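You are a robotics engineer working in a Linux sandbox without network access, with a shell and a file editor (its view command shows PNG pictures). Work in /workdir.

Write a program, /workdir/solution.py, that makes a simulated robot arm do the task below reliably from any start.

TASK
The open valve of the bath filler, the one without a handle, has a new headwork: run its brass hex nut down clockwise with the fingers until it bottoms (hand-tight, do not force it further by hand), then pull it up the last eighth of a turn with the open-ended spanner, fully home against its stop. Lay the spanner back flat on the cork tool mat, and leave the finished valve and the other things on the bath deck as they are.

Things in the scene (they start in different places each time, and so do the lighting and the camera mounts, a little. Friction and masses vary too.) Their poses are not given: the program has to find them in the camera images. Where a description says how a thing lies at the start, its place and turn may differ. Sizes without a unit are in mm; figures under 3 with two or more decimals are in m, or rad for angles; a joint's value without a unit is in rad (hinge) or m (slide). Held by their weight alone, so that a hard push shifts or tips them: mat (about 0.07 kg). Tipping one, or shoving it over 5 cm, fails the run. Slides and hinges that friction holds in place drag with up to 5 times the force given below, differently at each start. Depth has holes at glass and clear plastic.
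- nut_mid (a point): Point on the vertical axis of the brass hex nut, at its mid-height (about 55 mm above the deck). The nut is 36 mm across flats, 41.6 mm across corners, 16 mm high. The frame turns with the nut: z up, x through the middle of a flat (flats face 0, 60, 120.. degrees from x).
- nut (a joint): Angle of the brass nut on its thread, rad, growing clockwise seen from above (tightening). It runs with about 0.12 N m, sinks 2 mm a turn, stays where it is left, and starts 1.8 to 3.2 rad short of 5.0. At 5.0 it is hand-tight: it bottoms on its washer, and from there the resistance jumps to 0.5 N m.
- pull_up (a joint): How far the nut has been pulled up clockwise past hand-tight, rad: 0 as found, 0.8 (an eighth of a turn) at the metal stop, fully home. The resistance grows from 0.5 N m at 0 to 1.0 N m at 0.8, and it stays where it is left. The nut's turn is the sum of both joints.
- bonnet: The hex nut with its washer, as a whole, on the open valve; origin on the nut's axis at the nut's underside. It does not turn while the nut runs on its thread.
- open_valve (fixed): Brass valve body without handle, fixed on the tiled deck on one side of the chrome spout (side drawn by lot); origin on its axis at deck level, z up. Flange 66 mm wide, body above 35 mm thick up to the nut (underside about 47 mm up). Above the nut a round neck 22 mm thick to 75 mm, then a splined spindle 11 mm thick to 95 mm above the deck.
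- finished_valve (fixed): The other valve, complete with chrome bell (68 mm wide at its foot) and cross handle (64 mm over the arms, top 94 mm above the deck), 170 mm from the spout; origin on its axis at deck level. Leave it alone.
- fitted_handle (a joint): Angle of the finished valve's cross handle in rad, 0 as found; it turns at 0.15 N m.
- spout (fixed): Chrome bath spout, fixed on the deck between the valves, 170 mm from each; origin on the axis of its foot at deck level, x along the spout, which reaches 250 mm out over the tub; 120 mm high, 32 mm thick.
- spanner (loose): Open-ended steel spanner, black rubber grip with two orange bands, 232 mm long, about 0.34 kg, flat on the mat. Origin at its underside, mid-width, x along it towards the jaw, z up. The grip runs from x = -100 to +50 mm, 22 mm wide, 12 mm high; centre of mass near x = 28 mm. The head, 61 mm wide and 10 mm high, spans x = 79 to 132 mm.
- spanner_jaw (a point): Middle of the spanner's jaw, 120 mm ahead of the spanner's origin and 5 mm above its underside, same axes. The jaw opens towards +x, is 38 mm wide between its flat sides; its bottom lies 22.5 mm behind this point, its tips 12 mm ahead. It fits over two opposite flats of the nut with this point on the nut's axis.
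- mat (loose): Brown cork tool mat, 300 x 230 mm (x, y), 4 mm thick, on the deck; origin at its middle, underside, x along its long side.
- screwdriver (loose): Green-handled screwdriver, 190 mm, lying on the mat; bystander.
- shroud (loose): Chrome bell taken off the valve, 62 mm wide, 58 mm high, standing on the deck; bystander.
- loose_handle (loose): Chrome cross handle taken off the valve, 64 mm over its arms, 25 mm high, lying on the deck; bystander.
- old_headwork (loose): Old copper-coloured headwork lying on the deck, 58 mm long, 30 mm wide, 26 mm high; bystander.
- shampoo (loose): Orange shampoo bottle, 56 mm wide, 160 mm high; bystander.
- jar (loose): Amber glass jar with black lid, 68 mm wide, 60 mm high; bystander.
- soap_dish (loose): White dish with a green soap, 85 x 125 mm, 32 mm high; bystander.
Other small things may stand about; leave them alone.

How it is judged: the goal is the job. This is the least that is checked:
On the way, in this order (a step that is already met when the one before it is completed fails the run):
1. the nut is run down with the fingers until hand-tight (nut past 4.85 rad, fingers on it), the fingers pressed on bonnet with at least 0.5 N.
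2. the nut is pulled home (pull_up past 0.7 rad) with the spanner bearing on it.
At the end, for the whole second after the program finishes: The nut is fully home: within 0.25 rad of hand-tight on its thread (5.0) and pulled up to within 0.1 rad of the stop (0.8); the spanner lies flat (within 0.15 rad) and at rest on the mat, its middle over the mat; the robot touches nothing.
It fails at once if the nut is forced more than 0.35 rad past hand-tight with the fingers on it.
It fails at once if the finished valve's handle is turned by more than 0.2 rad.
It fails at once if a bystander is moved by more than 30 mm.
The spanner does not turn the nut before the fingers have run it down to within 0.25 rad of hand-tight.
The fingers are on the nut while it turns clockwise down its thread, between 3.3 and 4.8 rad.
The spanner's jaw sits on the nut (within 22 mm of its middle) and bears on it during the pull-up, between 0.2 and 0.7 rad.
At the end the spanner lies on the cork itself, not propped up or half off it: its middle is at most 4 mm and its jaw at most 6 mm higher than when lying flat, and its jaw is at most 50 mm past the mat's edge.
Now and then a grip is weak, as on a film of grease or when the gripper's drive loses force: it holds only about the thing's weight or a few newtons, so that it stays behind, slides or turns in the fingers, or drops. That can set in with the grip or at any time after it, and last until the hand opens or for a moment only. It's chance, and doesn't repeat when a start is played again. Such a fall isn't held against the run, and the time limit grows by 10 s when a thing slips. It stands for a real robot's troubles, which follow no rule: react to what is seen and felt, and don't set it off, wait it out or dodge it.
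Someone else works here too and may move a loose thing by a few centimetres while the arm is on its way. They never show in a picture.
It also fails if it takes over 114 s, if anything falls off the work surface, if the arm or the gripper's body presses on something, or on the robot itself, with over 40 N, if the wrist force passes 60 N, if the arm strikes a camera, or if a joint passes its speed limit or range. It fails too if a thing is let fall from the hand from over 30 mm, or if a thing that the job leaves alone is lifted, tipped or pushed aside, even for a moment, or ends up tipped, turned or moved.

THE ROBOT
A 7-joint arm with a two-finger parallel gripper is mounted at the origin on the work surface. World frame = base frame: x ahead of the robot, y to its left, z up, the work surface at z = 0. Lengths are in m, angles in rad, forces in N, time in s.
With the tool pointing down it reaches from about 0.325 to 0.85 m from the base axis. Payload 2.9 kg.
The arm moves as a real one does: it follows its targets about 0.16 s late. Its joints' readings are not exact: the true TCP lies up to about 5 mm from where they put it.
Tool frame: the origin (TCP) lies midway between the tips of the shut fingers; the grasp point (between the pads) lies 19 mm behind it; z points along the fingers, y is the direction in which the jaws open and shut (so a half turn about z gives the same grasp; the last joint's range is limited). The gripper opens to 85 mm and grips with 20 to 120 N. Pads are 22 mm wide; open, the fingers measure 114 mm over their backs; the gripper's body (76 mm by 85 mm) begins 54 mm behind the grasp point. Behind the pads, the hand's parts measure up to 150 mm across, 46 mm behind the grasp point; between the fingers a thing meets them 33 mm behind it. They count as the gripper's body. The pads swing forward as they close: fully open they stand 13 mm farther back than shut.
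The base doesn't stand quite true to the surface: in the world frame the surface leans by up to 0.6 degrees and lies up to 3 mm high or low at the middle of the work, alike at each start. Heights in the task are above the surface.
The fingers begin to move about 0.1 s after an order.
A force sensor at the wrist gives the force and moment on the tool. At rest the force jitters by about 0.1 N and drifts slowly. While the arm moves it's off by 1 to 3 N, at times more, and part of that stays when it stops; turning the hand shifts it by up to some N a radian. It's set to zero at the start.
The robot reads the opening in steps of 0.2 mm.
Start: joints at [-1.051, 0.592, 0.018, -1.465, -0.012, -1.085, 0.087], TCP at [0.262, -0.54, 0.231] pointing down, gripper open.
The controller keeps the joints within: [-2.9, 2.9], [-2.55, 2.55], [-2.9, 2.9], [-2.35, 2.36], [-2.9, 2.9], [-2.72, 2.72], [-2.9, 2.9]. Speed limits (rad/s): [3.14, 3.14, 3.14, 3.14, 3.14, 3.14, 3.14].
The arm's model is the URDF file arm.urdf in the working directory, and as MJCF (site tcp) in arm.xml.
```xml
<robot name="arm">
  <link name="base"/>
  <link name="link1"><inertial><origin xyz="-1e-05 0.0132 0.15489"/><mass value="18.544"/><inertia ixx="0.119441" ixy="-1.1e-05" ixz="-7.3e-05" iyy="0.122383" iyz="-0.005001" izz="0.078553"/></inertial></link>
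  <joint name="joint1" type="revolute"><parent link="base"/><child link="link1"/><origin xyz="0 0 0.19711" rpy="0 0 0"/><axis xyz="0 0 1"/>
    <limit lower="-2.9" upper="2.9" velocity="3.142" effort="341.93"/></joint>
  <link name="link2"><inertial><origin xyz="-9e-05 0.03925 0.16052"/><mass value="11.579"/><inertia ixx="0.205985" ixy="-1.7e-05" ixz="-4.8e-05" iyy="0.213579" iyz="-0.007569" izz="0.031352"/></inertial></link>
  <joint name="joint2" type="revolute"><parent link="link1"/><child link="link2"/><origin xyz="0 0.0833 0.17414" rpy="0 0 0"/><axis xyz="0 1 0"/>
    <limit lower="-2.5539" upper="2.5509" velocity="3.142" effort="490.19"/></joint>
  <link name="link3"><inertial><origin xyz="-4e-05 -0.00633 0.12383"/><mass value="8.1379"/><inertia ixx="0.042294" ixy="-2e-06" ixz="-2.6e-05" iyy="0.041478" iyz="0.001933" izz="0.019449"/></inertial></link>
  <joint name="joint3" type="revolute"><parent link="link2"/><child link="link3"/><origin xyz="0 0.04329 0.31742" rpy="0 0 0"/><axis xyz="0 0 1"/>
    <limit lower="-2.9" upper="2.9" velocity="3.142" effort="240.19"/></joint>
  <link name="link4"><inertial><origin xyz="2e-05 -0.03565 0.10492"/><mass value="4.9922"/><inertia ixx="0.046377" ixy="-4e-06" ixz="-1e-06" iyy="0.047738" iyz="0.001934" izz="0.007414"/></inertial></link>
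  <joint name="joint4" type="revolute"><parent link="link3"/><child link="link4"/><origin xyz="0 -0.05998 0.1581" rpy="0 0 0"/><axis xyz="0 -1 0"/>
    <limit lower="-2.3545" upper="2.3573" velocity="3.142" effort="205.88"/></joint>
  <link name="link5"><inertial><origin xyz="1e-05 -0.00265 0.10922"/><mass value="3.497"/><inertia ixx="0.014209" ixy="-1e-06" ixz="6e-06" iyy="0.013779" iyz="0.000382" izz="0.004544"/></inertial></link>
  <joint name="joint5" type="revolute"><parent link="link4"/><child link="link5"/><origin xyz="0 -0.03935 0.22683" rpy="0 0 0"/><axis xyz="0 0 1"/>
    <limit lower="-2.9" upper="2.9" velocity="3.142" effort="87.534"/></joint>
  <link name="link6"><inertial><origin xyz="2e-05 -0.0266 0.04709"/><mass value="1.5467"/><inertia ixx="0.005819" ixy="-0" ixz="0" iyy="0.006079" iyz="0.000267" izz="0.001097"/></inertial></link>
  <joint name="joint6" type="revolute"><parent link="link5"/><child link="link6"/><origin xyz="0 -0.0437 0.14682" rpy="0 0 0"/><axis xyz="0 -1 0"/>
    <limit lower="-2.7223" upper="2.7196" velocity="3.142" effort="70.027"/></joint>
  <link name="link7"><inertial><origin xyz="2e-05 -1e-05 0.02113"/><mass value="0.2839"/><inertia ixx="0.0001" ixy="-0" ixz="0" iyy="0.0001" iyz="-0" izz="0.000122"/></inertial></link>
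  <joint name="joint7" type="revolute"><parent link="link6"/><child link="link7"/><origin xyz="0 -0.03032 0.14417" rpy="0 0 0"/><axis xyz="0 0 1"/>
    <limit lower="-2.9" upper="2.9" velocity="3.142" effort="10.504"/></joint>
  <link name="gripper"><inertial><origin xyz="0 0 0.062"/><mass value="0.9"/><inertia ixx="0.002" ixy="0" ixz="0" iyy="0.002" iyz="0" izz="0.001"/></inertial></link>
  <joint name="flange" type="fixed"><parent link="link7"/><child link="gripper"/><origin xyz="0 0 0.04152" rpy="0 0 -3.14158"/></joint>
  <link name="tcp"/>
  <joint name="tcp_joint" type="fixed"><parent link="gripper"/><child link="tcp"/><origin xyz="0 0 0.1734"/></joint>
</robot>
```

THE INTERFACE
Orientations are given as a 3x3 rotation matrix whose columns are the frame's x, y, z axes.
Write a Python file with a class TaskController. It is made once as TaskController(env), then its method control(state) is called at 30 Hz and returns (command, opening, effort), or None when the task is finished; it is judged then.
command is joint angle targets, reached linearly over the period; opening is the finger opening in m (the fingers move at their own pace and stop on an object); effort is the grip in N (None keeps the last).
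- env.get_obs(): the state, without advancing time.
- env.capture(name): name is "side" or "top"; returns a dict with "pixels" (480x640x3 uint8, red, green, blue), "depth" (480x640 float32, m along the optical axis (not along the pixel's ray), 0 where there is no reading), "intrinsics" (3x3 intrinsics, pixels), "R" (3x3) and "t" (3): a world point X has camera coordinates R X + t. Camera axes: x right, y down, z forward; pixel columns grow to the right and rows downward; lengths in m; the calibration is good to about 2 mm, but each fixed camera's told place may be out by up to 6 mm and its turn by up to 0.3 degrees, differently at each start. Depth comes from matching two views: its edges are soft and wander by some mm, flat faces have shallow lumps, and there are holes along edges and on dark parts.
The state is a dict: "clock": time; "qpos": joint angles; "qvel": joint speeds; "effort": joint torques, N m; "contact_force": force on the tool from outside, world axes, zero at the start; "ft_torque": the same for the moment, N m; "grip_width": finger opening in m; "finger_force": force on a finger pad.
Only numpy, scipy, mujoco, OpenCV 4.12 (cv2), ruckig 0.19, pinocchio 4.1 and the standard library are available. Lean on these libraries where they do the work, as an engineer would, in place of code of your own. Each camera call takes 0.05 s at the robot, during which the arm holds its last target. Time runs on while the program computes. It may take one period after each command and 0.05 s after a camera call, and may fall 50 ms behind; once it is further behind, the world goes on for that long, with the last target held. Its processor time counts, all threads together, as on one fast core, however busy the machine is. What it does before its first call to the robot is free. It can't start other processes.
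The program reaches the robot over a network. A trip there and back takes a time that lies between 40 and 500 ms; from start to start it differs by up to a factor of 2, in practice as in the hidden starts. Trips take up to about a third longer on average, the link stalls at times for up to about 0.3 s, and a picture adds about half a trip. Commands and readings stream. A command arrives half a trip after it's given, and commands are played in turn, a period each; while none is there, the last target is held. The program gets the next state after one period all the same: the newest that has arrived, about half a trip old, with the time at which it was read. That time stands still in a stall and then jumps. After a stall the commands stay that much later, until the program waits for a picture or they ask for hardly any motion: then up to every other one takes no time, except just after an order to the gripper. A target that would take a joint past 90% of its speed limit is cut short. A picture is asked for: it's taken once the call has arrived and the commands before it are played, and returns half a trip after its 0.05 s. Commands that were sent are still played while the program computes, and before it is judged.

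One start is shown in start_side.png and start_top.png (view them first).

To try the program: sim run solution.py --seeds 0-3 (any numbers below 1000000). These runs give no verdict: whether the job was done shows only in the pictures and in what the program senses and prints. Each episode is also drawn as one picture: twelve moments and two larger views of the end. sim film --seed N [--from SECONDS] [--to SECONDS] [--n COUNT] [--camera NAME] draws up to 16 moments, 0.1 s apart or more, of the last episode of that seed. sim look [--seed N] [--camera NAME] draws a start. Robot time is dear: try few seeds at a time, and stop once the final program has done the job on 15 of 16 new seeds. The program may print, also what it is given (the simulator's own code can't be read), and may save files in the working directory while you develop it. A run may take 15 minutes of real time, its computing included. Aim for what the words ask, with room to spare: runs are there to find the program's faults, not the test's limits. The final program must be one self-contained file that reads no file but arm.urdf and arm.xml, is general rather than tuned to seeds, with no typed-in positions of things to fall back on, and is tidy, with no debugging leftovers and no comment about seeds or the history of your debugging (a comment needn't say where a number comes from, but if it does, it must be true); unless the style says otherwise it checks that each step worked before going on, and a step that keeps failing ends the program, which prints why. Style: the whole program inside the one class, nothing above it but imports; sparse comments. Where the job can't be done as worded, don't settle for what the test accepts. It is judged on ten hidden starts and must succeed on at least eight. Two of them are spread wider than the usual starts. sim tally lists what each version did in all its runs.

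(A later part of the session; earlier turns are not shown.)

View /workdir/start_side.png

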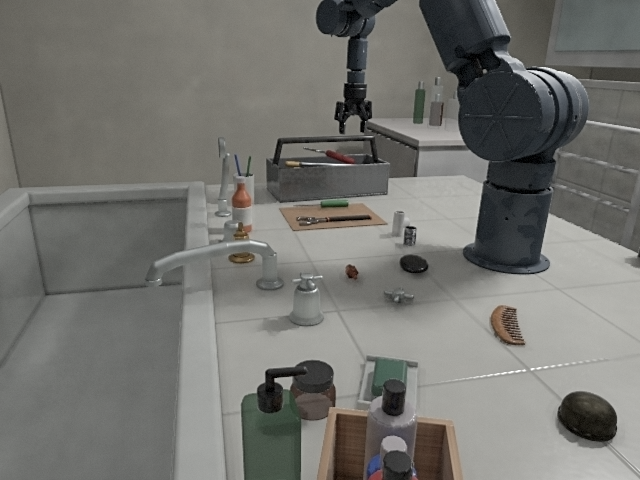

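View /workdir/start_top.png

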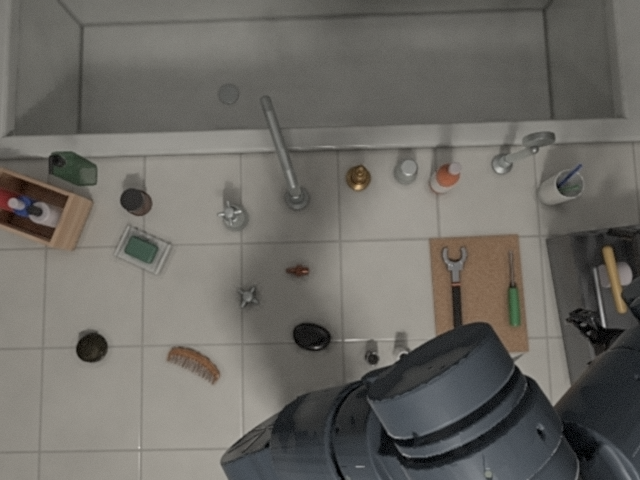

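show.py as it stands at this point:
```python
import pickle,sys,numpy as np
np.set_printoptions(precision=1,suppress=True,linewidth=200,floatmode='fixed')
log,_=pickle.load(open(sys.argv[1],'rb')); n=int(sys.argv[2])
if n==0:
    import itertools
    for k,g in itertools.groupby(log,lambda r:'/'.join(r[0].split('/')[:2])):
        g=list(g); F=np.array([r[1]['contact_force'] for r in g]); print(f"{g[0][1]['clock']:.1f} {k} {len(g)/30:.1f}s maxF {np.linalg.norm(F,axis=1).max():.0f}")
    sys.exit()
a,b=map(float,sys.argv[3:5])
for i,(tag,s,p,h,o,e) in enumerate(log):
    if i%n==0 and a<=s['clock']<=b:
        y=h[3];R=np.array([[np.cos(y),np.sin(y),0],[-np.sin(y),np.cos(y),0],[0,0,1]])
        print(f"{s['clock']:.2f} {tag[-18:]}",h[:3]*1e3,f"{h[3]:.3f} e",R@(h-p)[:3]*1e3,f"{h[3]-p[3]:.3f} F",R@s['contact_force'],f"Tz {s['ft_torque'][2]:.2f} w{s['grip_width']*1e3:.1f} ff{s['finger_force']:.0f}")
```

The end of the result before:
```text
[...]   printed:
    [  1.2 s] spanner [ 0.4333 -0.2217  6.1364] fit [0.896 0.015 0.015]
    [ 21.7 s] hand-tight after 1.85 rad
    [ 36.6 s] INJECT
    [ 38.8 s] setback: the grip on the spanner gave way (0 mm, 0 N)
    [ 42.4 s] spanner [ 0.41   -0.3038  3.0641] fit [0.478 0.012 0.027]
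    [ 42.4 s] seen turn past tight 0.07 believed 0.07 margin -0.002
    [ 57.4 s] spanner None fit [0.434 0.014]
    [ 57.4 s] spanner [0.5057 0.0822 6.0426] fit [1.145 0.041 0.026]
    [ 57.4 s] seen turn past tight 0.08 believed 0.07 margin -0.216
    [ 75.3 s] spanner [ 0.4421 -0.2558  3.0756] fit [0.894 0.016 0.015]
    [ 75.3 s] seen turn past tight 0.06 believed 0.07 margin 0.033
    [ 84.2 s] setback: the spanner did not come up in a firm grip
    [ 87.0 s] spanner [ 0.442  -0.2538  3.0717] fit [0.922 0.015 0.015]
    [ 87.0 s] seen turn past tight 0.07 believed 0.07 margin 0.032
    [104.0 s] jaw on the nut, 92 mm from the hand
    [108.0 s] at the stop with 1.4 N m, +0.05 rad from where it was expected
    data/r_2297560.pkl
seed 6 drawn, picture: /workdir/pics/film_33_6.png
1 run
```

```bash
cd /workdir; python show.py data/r_2275017.pkl 6 52 73; python show.py data/r_2297560.pkl 0 | tail -52;python show.py data/r_2297560.pkl 4 45.5 50;  python -c "
import pickle,cv2,numpy as np
def g(n,t):
    sh=pickle.load(open(f'data/r_{n}.pkl','rb'))[1][0]; s=min(sh,key=lambda s:abs(s[0]-t))[1]; return cv2.resize(s['pixels'][110:350,160:480,::-1],None,fx=2,fy=2)
cv2.imwrite('m.png',np.vstack([np.hstack([g(2275017,46.5),g(2275017,83.6)]),np.hstack([g(2297560,42.4),g(2297560,57.4)])]))"
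```

View /workdir/m.png

```text
52.09 pick_up/creep [ 645.7 -110.9   43.6] 2.209 e [-2.0 -2.7 20.6] 0.000 F [-2.1 -1.7  1.9] Tz -0.01 w50.1 ff0
52.28 pick_up/creep [ 641.3 -110.5   24.8] 2.209 e [1.0 0.6 4.8] 0.001 F [-1.4 -1.5  0.2] Tz -0.01 w50.1 ff0
52.48 pick_up/creep [ 642.3 -110.7   22.4] 2.209 e [ 0.3 -0.0  5.4] 0.001 F [-1.4 -1.3  0.4] Tz -0.03 w50.1 ff0
52.66 pick_up/creep [ 642.9 -110.7   20.9] 2.209 e [-0.1 -0.5  6.9] 0.000 F [-1.5 -1.7  0.5] Tz 0.01 w50.1 ff0
52.89 pick_up/creep [ 642.4 -110.6   16.3] 2.209 e [ 0.3 -0.2  5.3] 0.000 F [-1.6 -1.0  0.6] Tz -0.01 w50.1 ff0
53.08 pick_up/creep [ 642.5 -110.6   13.6] 2.208 e [ 0.2 -0.3  5.6] 0.000 F [-1.5 -1.3  0.5] Tz -0.01 w50.1 ff0
53.27 pick_up/creep [ 642.6 -110.5   10.8] 2.208 e [ 0.2 -0.4  5.8] -0.000 F [-1.6 -1.4  0.8] Tz 0.00 w50.1 ff0
53.49 pick_up/creep [ 642.6 -110.8    7.6] 2.209 e [-0.0 -0.2  5.6] 0.001 F [-1.3 -1.4  0.7] Tz -0.00 w50.1 ff0
53.69 pick_up/settle [ 642.6 -110.8    4.5] 2.209 e [ 0.0 -0.2  2.6] 0.001 F [-1.5 -1.1  0.2] Tz -0.03 w50.1 ff0
53.89 pick_up [ 642.3 -110.7    2.0] 2.209 e [ 0.2 -0.0 -0.0] 0.001 F [-1.4 -1.4  0.3] Tz -0.02 w50.1 ff0
54.09 pick_up [ 642.5 -110.7    1.9] 2.209 e [ 0.1 -0.2 -0.1] 0.001 F [-1.3 -1.0  0.3] Tz -0.01 w48.7 ff0
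54.29 pick_up/wait [ 642.6 -111.4    2.4] 2.211 e [-0.5  0.1  0.5] 0.002 F [-1.1  1.0  4.3] Tz 0.30 w20.6 ff50
54.49 pick_up/move [ 642.7 -111.3    2.5] 2.210 e [ 0.7 -0.0  0.4] 0.002 F [-1.9  0.5  8.4] Tz 0.21 w20.5 ff50
54.68 pick_up/move [ 642.7 -111.3    2.5] 2.210 e [ 6.6  0.1 -0.1] 0.002 F [-1.9  0.4  8.3] Tz 0.22 w20.5 ff50
54.88 pick_up/move [ 642.7 -111.3    2.4] 2.211 e [12.5  0.3 -0.8] 0.002 F [-0.5  0.3 14.8] Tz 0.22 w20.5 ff51
55.08 pick_up/move [ 644.5 -112.7    2.2] 2.213 e [16.3 -0.3 -1.5] 0.005 F [ 8.0  4.2 24.0] Tz 0.21 w20.5 ff52
55.28 pick_up/move [ 648.7 -117.5    2.1] 2.214 e [15.9 -0.8 -2.1] 0.005 F [ 5.7  2.6 17.3] Tz 0.27 w20.5 ff52
55.49 pick_up/move [ 652.8 -122.5    2.1] 2.213 e [15.5 -1.2 -2.6] 0.005 F [ 3.8  1.1 11.5] Tz 0.19 w20.5 ff51
55.69 pick_up/move [ 656.9 -127.4    2.0] 2.211 e [15.1 -1.7 -3.2] 0.003 F [ 1.0 -0.5  4.8] Tz 0.02 w20.5 ff51
55.89 pick_up/move [ 660.5 -133.3    2.8] 2.212 e [14.2 -1.2 -3.0] 0.003 F [-0.9 -0.9 -1.6] Tz -0.02 w20.5 ff49
56.09 pick_up/move [ 663.7 -140.4    4.0] 2.208 e [ 8.7  0.4 -2.3] 0.000 F [ 2.0 -0.1 -2.3] Tz -0.13 w20.5 ff49
56.28 pick_up/move [ 664.9 -144.6    4.1] 2.206 e [  4.6   2.0 -12.7] -0.002 F [ 8.2  2.2 -2.1] Tz -0.36 w20.5 ff49
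56.48 pick_up/settle [ 664.9 -145.9    4.4] 2.207 e [  3.6   2.7 -16.6] -0.002 F [ 6.9  2.1 -2.3] Tz -0.33 w20.5 ff49
56.69 pick_up/settle [ 663.7 -146.6    7.8] 2.208 e [  3.6   4.2 -13.2] 0.000 F [ 0.3  0.3 -4.6] Tz -0.16 w20.5 ff49
56.88 pick_up/settle [ 665.8 -147.2   17.3] 2.205 e [ 2.0  2.7 -3.7] -0.003 F [ 3.8  3.4 -6.2] Tz -0.55 w20.5 ff49
57.06 pick_up/settle [ 666.1 -147.3   18.2] 2.205 e [ 1.7  2.7 -2.8] -0.003 F [ 3.5  3.4 -5.9] Tz -0.57 w20.5 ff49
57.29 pick_up/settle [ 666.1 -147.3   18.3] 2.205 e [ 1.7  2.6 -2.7] -0.003 F [ 3.0  3.6 -5.7] Tz -0.61 w20.5 ff49
57.49 to_nut/travel/move [ 666.1 -147.3   18.3] 2.205 e [ 1.7  2.6 -2.7] -0.003 F [ 3.3  3.7 -5.7] Tz -0.61 w20.5 ff49
57.69 to_nut/travel/move [ 666.1 -147.3   18.3] 2.205 e [  1.7   2.6 -18.9] -0.003 F [ 3.3  3.6 -5.7] Tz -0.59 w20.5 ff49
57.89 to_nut/travel/move [ 665.9 -147.3   18.8] 2.206 e [  1.8   2.8 -71.7] -0.002 F [ 1.2  2.7 -6.4] Tz -0.51 w20.5 ff49
58.08 to_nut/travel/move [ 667.8 -147.4   42.0] 2.212 e [  0.5   1.3 -90.8] 0.004 F [-1.2 -2.0 -4.8] Tz -0.00 w20.5 ff49
58.28 to_nut/travel/move [ 671.9 -148.4  102.3] 2.211 e [ -2.7  -1.4 -35.9] 0.002 F [-1.9 -0.2 -1.2] Tz 0.00 w20.5 ff50
58.48 to_nut/travel/move [ 671.7 -149.1  135.4] 2.209 e [-6.1 -7.8 -2.8] 0.057 F [-2.1 -0.7 -1.2] Tz -0.00 w20.5 ff50
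58.67 to_nut/travel/move [ 669.2 -148.2  137.8] 2.207 e [-16.4 -33.5  -0.4] 0.276 F [-1.1 -1.0 -3.2] Tz 0.01 w20.5 ff50
58.85 to_nut/travel/move [ 659.8 -149.3  138.5] 2.136 e [-27.7 -68.0   0.3] 0.545 F [-1.0 -1.0 -3.3] Tz 0.00 w20.5 ff50
59.09 to_nut/travel/move [ 624.1 -157.2  139.6] 1.866 e [-12.3 -71.5   1.4] 0.544 F [-1.4 -1.8 -2.7] Tz 0.01 w20.5 ff50
59.29 to_nut/travel/move [ 584.3 -163.9  140.6] 1.560 e [  3.9 -45.1   2.4] 0.338 F [-1.0 -1.4 -3.4] Tz 0.01 w20.5 ff50
59.48 to_nut/travel/move [ 553.2 -167.7  142.4] 1.329 e [  3.2 -14.1   5.5] 0.109 F [-0.5 -1.3 -2.3] Tz 0.02 w20.5 ff50
59.66 to_nut/travel/move [ 541.6 -168.7  142.4] 1.240 e [-0.3 -3.2 32.6] 0.021 F [-0.5 -1.2 -2.6] Tz 0.03 w20.5 ff50
59.87 to_nut/travel/move [ 541.3 -168.6  138.9] 1.220 e [-0.3 -2.8 68.4] 0.001 F [-0.8 -1.4 -1.9] Tz 0.04 w20.5 ff50
60.09 to_nut/travel/move [ 541.3 -168.1  110.6] 1.217 e [ 0.3 -2.6 56.9] -0.002 F [-0.3 -1.1 -2.2] Tz 0.01 w20.5 ff50
60.28 _nut/travel/settle [ 539.1 -166.8   71.8] 1.215 e [ 0.7 -0.1 18.3] -0.004 F [ 0.1 -2.5 -3.3] Tz 0.02 w20.5 ff50
60.48 slide_on/creep [ 537.6 -166.4   54.1] 1.215 e [0.1 1.4 0.6] -0.004 F [-0.4 -1.5 -3.3] Tz 0.02 w20.5 ff50
60.67 slide_on/creep [ 539.1 -167.6   54.3] 1.218 e [-3.1 -0.4  0.7] -0.002 F [-0.4 -1.3 -2.9] Tz 0.03 w20.5 ff50
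60.88 slide_on/creep [ 539.4 -168.0   54.5] 1.217 e [-5.9 -0.8  0.9] -0.003 F [-0.4 -1.6 -2.5] Tz 0.03 w20.5 ff50
61.09 slide_on/creep [ 538.7 -167.9   54.3] 1.213 e [-8.8 -0.2  0.7] -0.007 F [-0.8 -1.3 -2.4] Tz 0.03 w20.5 ff50
61.27 slide_on/creep [ 539.6 -165.1   54.2] 1.214 e [-8.4 -0.0  0.7] -0.005 F [-0.2 -2.1 -2.0] Tz 0.03 w20.5 ff50
61.49 slide_on/creep [ 540.8 -159.4   53.3] 1.219 e [-5.2  0.8 -0.3] -0.001 F [-0.5 -1.7 -3.1] Tz 0.02 w20.5 ff50
61.69 slide_on/creep [ 541.4 -156.3   52.6] 1.220 e [-4.7  1.3 -0.9] 0.000 F [-0.9 -1.4 -3.0] Tz 0.00 w20.5 ff50
61.88 slide_on/creep [ 542.1 -153.9   52.7] 1.220 e [-4.8  1.5 -0.9] 0.000 F [-0.7 -1.9 -2.6] Tz 0.03 w20.5 ff50
62.08 slide_on/creep [ 542.8 -151.5   52.7] 1.220 e [-4.9  1.7 -0.9] 0.000 F [-0.8 -1.8 -2.5] Tz 0.03 w20.5 ff50
62.29 slide_on/creep [ 545.6 -149.3   53.5] 1.220 e [-4.5 -0.2 -0.1] 0.000 F [-0.5 -1.8 -2.4] Tz 0.02 w20.5 ff50
62.48 slide_on/creep [ 547.0 -147.1   53.7] 1.220 e [-4.5 -0.8  0.2] 0.000 F [-0.9 -1.9 -2.3] Tz 0.02 w20.5 ff50
62.68 slide_on/creep [ 548.4 -144.7   53.9] 1.220 e [-4.4 -1.2  0.4] 0.000 F [-0.6 -1.9 -2.8] Tz 0.02 w20.5 ff50
62.89 slide_on/creep [ 548.9 -142.1   53.0] 1.220 e [-4.4 -0.8 -0.6] 0.000 F [-0.4 -2.4 -2.7] Tz 0.03 w20.5 ff50
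63.09 slide_on/creep [ 549.0 -139.5   53.2] 1.220 e [-4.5 -0.0 -0.4] 0.000 F [-0.9 -1.6 -2.5] Tz 0.03 w20.5 ff50
63.27 slide_on/creep [ 550.1 -137.3   53.4] 1.220 e [-4.7 -0.3 -0.2] 0.000 F [-0.5 -1.5 -2.5] Tz 0.03 w20.5 ff50
63.48 slide_on/creep [ 550.3 -134.7   53.5] 1.220 e [-4.7  0.4  0.0] 0.000 F [-0.6 -1.6 -2.7] Tz 0.04 w20.5 ff50
63.69 slide_on/creep [ 551.7 -132.2   53.8] 1.220 e [-4.5 -0.0  0.2] 0.000 F [-0.4 -1.8 -2.6] Tz 0.02 w20.5 ff50
63.89 slide_on/creep [ 552.9 -129.8   54.0] 1.220 e [-3.2 -0.3  0.5] 0.000 F [-0.8 -1.5 -2.5] Tz 0.04 w20.5 ff50
64.08 slide_on/creep [ 553.3 -127.7   53.1] 1.220 e [-2.5 -0.0 -0.5] 0.000 F [-0.8 -2.0 -2.6] Tz -0.01 w20.5 ff50
64.29 slide_on/creep [ 554.0 -126.2   53.2] 1.220 e [-2.3 -0.2 -0.4] 0.000 F [-0.8 -1.8 -2.4] Tz -0.01 w20.5 ff50
64.47 slide_on/creep [ 554.0 -125.1   53.3] 1.219 e [-2.6  0.2 -0.2] -0.000 F [-0.8 -2.4 -2.6] Tz -0.07 w20.5 ff50
64.68 slide_on/creep [ 554.5 -123.9   53.4] 1.219 e [-2.7  0.2 -0.1] 0.000 F [-2.3 -2.6 -2.6] Tz -0.05 w20.5 ff50
64.88 slide_on/move [ 554.7 -123.3   53.6] 1.219 e [-3.3  0.2  0.0] -0.000 F [-6.1 -2.5 -2.5] Tz -0.04 w20.5 ff50
65.09 slide_on/move [ 556.2 -120.7   53.8] 1.221 e [ 4.1 -0.3  0.3] 0.001 F [-0.8 -1.6 -1.3] Tz 0.05 w20.5 ff50
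65.29 pull [ 556.4 -120.3   53.8] 1.220 e [ 4.5 -1.1  0.3] 0.009 F [-0.8 -1.8 -1.2] Tz 0.04 w20.5 ff50
65.49 pull [ 556.4 -120.3   53.8] 1.224 e [ 4.9 -5.9  0.3] 0.064 F [ 0.0 -1.9 -1.3] Tz 0.01 w20.5 ff50
65.68 pull [ 555.9 -122.2   53.8] 1.209 e [  3.0 -12.6   0.3] 0.119 F [-0.4 -1.3 -1.4] Tz 0.06 w20.5 ff50
65.89 pull [ 545.0 -121.6   49.8] 1.148 e [-0.8 -8.6 -3.7] 0.128 F [-0.6 -1.9  4.9] Tz -0.05 w20.5 ff50
66.09 pull [ 538.8 -120.6   49.3] 1.078 e [-3.1 -8.6 -4.2] 0.128 F [ 0.3 -1.8  4.8] Tz 0.06 w20.5 ff50
66.29 pull [ 532.8 -119.6   49.5] 1.004 e [-6.2 -9.2 -4.1] 0.124 F [ 0.3 -1.4  3.9] Tz 0.10 w20.5 ff50
66.47 pull [ 528.1 -117.4   49.4] 0.937 e [ -8.1 -10.6  -4.1] 0.128 F [ 0.1 -1.5  3.5] Tz 0.08 w20.5 ff50
66.68 pull [ 523.7 -112.9   49.5] 0.864 e [ -8.3 -11.1  -4.0] 0.124 F [ 0.1 -1.6  2.8] Tz 0.10 w20.5 ff50
66.88 pull [ 519.9 -108.2   49.6] 0.797 e [ -8.2 -11.9  -4.0] 0.127 F [ 0.3 -1.1  2.9] Tz 0.09 w20.5 ff50
67.09 pull [ 515.8 -102.5   49.6] 0.721 e [ -7.6 -10.1  -3.9] 0.101 F [-0.3 -1.5  2.8] Tz 0.10 w20.5 ff50
67.29 pull [512.2 -97.6  49.8] 0.654 e [-7.4 -6.5 -3.8] 0.055 F [-1.2 -1.8  2.6] Tz 0.09 w20.5 ff50
67.47 pull [511.5 -93.4  50.4] 0.615 e [-5.5 -5.1 -3.2] 0.036 F [-1.4 -2.2  2.1] Tz 0.01 w20.5 ff50
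67.69 pull [512.2 -89.0  52.7] 0.594 e [-2.3 -3.8 -0.9] 0.035 F [-4.1 -3.0 -0.9] Tz -0.03 w20.5 ff50
67.89 pull [510.8 -86.7  53.0] 0.575 e [-1.9 -2.9 -0.5] 0.035 F [-6.0 -3.7 -1.4] Tz -0.07 w20.5 ff50
68.08 pull [509.8 -85.2  53.0] 0.556 e [-1.7 -2.7 -0.6] 0.036 F [-5.9 -3.4 -1.3] Tz -0.05 w20.5 ff50
68.28 pull [508.8 -83.9  53.0] 0.537 e [-1.6 -2.7 -0.5] 0.037 F [-5.6 -3.3 -1.1] Tz -0.03 w20.5 ff50
68.48 pull [507.8 -82.4  53.0] 0.516 e [-1.5 -2.7 -0.5] 0.037 F [-4.8 -3.3 -1.4] Tz -0.03 w20.5 ff50
68.69 pull [506.9 -81.0  53.0] 0.495 e [-1.4 -2.7 -0.5] 0.036 F [-4.9 -3.1 -1.4] Tz -0.03 w20.5 ff50
68.87 pull [506.1 -79.7  53.1] 0.478 e [-1.3 -3.0 -0.4] 0.038 F [-4.5 -3.2 -1.6] Tz -0.04 w20.5 ff50
69.09 pull [505.2 -78.1  53.1] 0.455 e [-1.3 -2.9 -0.4] 0.036 F [-4.9 -3.0 -1.7] Tz -0.03 w20.5 ff50
69.28 slide_off/move [504.4 -76.6  53.2] 0.436 e [-1.4 -1.1 -0.4] 0.015 F [-4.9 -2.7 -2.3] Tz -0.02 w20.5 ff50
69.48 slide_off/move [503.6 -75.1  53.2] 0.418 e [-2.2  6.3 -0.3] -0.068 F [-4.9 -3.0 -2.1] Tz -0.04 w20.5 ff50
69.69 slide_off/move [503.6 -75.0  53.3] 0.433 e [-2.7 12.7 -0.3] -0.123 F [-4.6 -3.0 -2.0] Tz -0.06 w20.5 ff50
69.87 slide_off/move [505.9 -74.9  53.8] 0.495 e [-0.1 18.2  0.3] -0.133 F [-0.8 -0.6 -1.5] Tz 0.05 w20.5 ff50
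70.08 slide_off/move [514.3 -80.7  56.5] 0.571 e [ 5.5 15.1  3.0] -0.127 F [-0.2 -1.3 -3.0] Tz 0.03 w20.5 ff50
70.28 slide_off/move [518.4 -86.2  58.2] 0.641 e [ 7.4 14.0  4.7] -0.127 F [-0.1 -1.6 -2.0] Tz 0.03 w20.5 ff50
70.47 slide_off/move [521.1 -91.5  57.9] 0.709 e [ 7.8 11.6  4.3] -0.103 F [-0.3 -1.6 -2.3] Tz 0.04 w20.5 ff50
70.67 slide_off/settle [524.1 -96.9  57.9] 0.776 e [7.0 5.2 4.3] -0.037 F [-0.3 -1.8 -2.5] Tz 0.04 w20.5 ff50
70.89 slide_off/settle [ 524.7 -101.9   56.6] 0.814 e [3.9 1.0 3.1] 0.001 F [-0.5 -1.7 -2.6] Tz 0.04 w20.5 ff50
71.09 slide_off/move [ 523.2 -104.4   54.0] 0.814 e [4.9 0.6 0.4] 0.001 F [-0.2 -1.8 -2.6] Tz 0.03 w20.5 ff50
71.29 slide_off/move [ 523.0 -105.3   53.6] 0.814 e [12.2  0.4  0.1] 0.001 F [ 0.2 -1.9 -2.2] Tz 0.04 w20.5 ff50
71.49 slide_off/move [ 522.0 -109.7   53.6] 0.813 e [16.4 -1.9  0.1] 0.001 F [-0.2 -1.6 -2.5] Tz 0.04 w20.5 ff50
71.66 slide_off/move [ 513.0 -114.3   51.2] 0.812 e [14.9  1.5 -2.4] -0.000 F [-0.4 -1.6  0.2] Tz -0.01 w20.5 ff50
71.89 slide_off/move [ 506.5 -121.0   51.4] 0.813 e [13.5  1.5 -2.2] 0.000 F [-0.2 -1.3 -2.5] Tz 0.03 w20.5 ff50
72.08 slide_off/move [ 502.9 -126.6   53.3] 0.813 e [14.7 -0.1 -0.3] 0.000 F [-0.3 -1.9 -2.6] Tz 0.04 w20.5 ff50
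72.29 y_back/travel/move [ 497.3 -132.5   53.5] 0.813 e [ 7.8 -0.1 -0.1] 0.000 F [-0.0 -1.5 -2.9] Tz 0.04 w20.5 ff50
72.76 y_back/travel/move [ 492.0 -137.9   53.6] 0.813 e [  0.3  -0.0 -16.0] 0.000 F [-0.1 -1.9 -2.7] Tz 0.03 w20.5 ff50
72.96 y_back/travel/move [ 492.2 -137.9   54.1] 0.813 e [  0.4  -0.1 -58.0] 0.000 F [-0.2 -1.5 -3.7] Tz 0.03 w20.5 ff50
34.5 pick_up/settle 0.4s maxF 10
34.9 bring_to_nut/travel 3.9s maxF 7
38.8 inspect/inspect 3.6s maxF 7
42.4 pick_up/travel 2.4s maxF 4
46.2 pick_up/move 0.5s maxF 2
47.0 pick_up/creep 1.6s maxF 2
48.6 pick_up/settle 0.4s maxF 2
49.0 pick_up 0.5s maxF 2
49.5 pick_up/wait 0.1s maxF 4
49.6 pick_up/move 0.4s maxF 4
50.1 pick_up/settle 0.3s maxF 3
50.4 lay_back/travel 2.5s maxF 3
53.3 lay_back/set_down 1.5s maxF 58
54.7 inspect/inspect 2.7s maxF 5
57.4 pick_up/travel 3.3s maxF 5
62.3 pick_up/move 0.5s maxF 4
63.0 pick_up/creep 1.5s maxF 4
64.5 pick_up/settle 0.3s maxF 4
64.8 pick_up 0.5s maxF 5
65.3 pick_up/wait 0.1s maxF 7
65.5 pick_up/move 0.4s maxF 6
65.9 pick_up/settle 0.3s maxF 6
66.2 lay_back/travel 4.1s maxF 8
70.7 lay_back/set_down 2.0s maxF 4
72.7 inspect/inspect 2.6s maxF 3
75.3 pick_up/travel 3.1s maxF 3
79.7 pick_up/move 0.5s maxF 3
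80.4 pick_up/creep 1.5s maxF 2
81.9 pick_up/settle 0.3s maxF 2
82.2 pick_up 0.5s maxF 5
82.7 pick_up/wait 0.1s maxF 11
82.8 pick_up/move 0.4s maxF 9
83.3 pick_up/settle 0.3s maxF 3
83.6 pick_up/set_down 0.6s maxF 2
84.2 inspect/inspect 2.7s maxF 3
87.0 pick_up/travel 2.9s maxF 4
91.3 pick_up/move 0.5s maxF 2
92.1 pick_up/creep 1.6s maxF 2
93.7 pick_up/settle 0.4s maxF 2
94.1 pick_up 0.5s maxF 2
94.6 pick_up/wait 0.1s maxF 21
94.7 pick_up/move 0.4s maxF 10
95.2 pick_up/settle 0.3s maxF 9
95.5 bring_to_nut/travel 3.7s maxF 5
99.2 slide_on/creep 4.8s maxF 5
104.0 slide_on/move 0.3s maxF 13
104.3 pull 3.7s maxF 15
108.0 slide_off/move 1.0s maxF 16
108.9 slide_off/settle 1.0s maxF 13
110.0 slide_off/move 1.3s maxF 13
111.2 slide_off/settle 0.1s maxF 5
111.4 lay_back/travel 0.4s maxF 5
45.51 ick_up/travel/move [ 377.0 -317.8  122.3] -0.172 e [ -2.3 -16.8  13.7] -0.095 F [-0.3  1.4 -0.3] Tz -0.04 w50.1 ff0
45.66 ick_up/travel/move [ 382.9 -305.4  117.6] -0.102 e [ 1.2 -3.7 29.5] -0.024 F [-1.5  0.2  0.1] Tz -0.04 w50.1 ff0
45.78 ick_up/travel/move [ 383.1 -303.3  115.7] -0.088 e [ 1.1 -1.6 47.3] -0.010 F [-2.3 -0.4  1.0] Tz -0.03 w50.1 ff0
45.91 ick_up/travel/move [ 383.9 -303.5  109.0] -0.082 e [ 1.9 -1.7 45.7] -0.005 F [-1.5 -0.4  1.7] Tz -0.05 w50.1 ff0
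46.04 k_up/travel/settle [ 383.2 -302.4   89.0] -0.078 e [ 1.2 -0.7 25.8] -0.001 F [-1.5 -0.1  0.3] Tz -0.03 w50.1 ff0
46.18 k_up/travel/settle [ 381.2 -301.0   67.9] -0.076 e [-1.0  0.5  4.7] 0.001 F [-1.6 -0.2 -0.5] Tz -0.04 w50.1 ff0
46.64 pick_up/move [ 382.2 -300.8   62.3] -0.076 e [0.1 0.8 2.2] 0.001 F [-1.9 -0.4  0.4] Tz -0.05 w50.1 ff0
46.76 pick_up/move [ 382.3 -300.8   62.3] -0.077 e [ 0.1  0.8 14.6] 0.001 F [-1.9 -0.6  0.4] Tz -0.04 w50.1 ff0
46.91 pick_up/move [ 382.7 -301.1   62.3] -0.077 e [ 0.5  0.6 21.8] 0.001 F [-1.9 -0.7  0.2] Tz -0.03 w50.1 ff0
47.04 pick_up/creep [ 385.3 -303.1   59.3] -0.076 e [ 3.3 -1.2 20.1] 0.002 F [-1.3 -0.9  1.0] Tz -0.04 w50.1 ff0
47.17 pick_up/creep [ 383.5 -301.7   47.0] -0.076 e [ 1.4 -0.0  9.7] 0.001 F [-2.0 -0.4 -0.1] Tz -0.03 w50.1 ff0
47.30 pick_up/creep [ 381.5 -300.4   39.7] -0.076 e [-0.7  1.2  4.4] 0.001 F [-1.9 -0.1 -0.5] Tz -0.04 w50.1 ff0
47.44 pick_up/creep [ 382.8 -301.2   39.0] -0.076 e [0.6 0.4 5.7] 0.001 F [-1.7 -0.4  0.4] Tz -0.05 w50.1 ff0
47.58 pick_up/creep [ 383.4 -301.6   37.7] -0.076 e [1.3 0.1 6.4] 0.001 F [-2.0 -0.3  0.6] Tz -0.05 w50.1 ff0
47.71 pick_up/creep [ 383.3 -301.8   35.4] -0.077 e [ 1.2 -0.1  6.2] 0.001 F [-1.2 -0.5  0.4] Tz -0.02 w50.1 ff0
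47.83 pick_up/creep [ 381.6 -301.5   33.2] -0.078 e [-0.6  0.1  6.0] -0.000 F [-1.6 -0.2  0.2] Tz -0.04 w50.1 ff0
47.93 pick_up/creep [ 381.8 -301.6   31.6] -0.078 e [-0.4 -0.0  6.3] -0.000 F [-1.6 -0.4  0.5] Tz -0.04 w50.1 ff0
47.93 pick_up/creep [ 381.8 -301.6   31.6] -0.078 e [-0.4 -0.0  7.3] -0.000 F [-1.6 -0.4  0.5] Tz -0.04 w50.1 ff0
48.23 pick_up/creep [ 382.0 -301.7   27.5] -0.078 e [-0.1 -0.1  4.7] -0.000 F [-2.0 -0.3  0.7] Tz -0.05 w50.1 ff0
48.37 pick_up/creep [ 382.1 -301.8   27.2] -0.078 e [-0.0 -0.2  6.5] -0.000 F [-2.0 -0.4  0.3] Tz -0.04 w50.1 ff0
48.50 pick_up/creep [ 382.5 -302.0   26.3] -0.078 e [ 0.4 -0.4  7.5] -0.000 F [-2.1 -0.3  0.8] Tz -0.06 w50.1 ff0
48.63 pick_up/settle [ 382.4 -301.9   24.3] -0.078 e [ 0.3 -0.3  6.1] -0.000 F [-1.9 -0.0  0.4] Tz -0.05 w50.1 ff0
48.77 pick_up/settle [ 381.6 -301.4   22.1] -0.078 e [-0.6  0.1  3.9] -0.000 F [-2.1 -0.4  0.5] Tz -0.05 w50.1 ff0
48.91 pick_up/settle [ 381.6 -301.4   20.2] -0.078 e [-0.5  0.1  1.9] -0.000 F [-1.7 -0.5  0.2] Tz -0.04 w50.1 ff0
49.04 pick_up [ 381.6 -301.4   18.4] -0.078 e [-0.6  0.2  0.1] -0.000 F [-1.8 -0.2  0.1] Tz -0.05 w50.1 ff0
49.17 pick_up [ 381.6 -301.4   18.1] -0.078 e [-0.5  0.1 -0.2] -0.000 F [-1.6 -0.4  0.6] Tz -0.06 w50.1 ff0
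49.29 pick_up [ 381.7 -301.4   18.1] -0.078 e [-0.5  0.1 -0.2] -0.000 F [-1.8 -0.5  0.4] Tz -0.04 w50.1 ff0
49.43 pick_up [ 381.7 -301.5   18.1] -0.078 e [-0.5  0.1 -0.2] -0.000 F [-1.8 -0.1  0.2] Tz -0.04 w30.5 ff0
49.56 pick_up/wait [ 381.7 -301.5   18.2] -0.078 e [-0.4  0.0 -0.0] -0.000 F [-1.6 -0.5  2.8] Tz -0.05 w20.5 ff47
49.71 pick_up/move [ 381.8 -301.5   18.2] -0.078 e [-0.4  0.0 -1.4] -0.000 F [-1.7 -0.4  3.1] Tz -0.04 w20.5 ff47
49.83 pick_up/move [ 381.8 -301.5   18.2] -0.078 e [-0.4  0.0 -8.9] -0.000 F [-1.5 -0.1  2.8] Tz -0.04 w20.5 ff47
49.98 pick_up/move [ 381.8 -301.5   18.2] -0.078 e [ -0.4   0.0 -14.8] -0.000 F [-1.6 -0.1  2.9] Tz -0.05 w20.5 ff47
```

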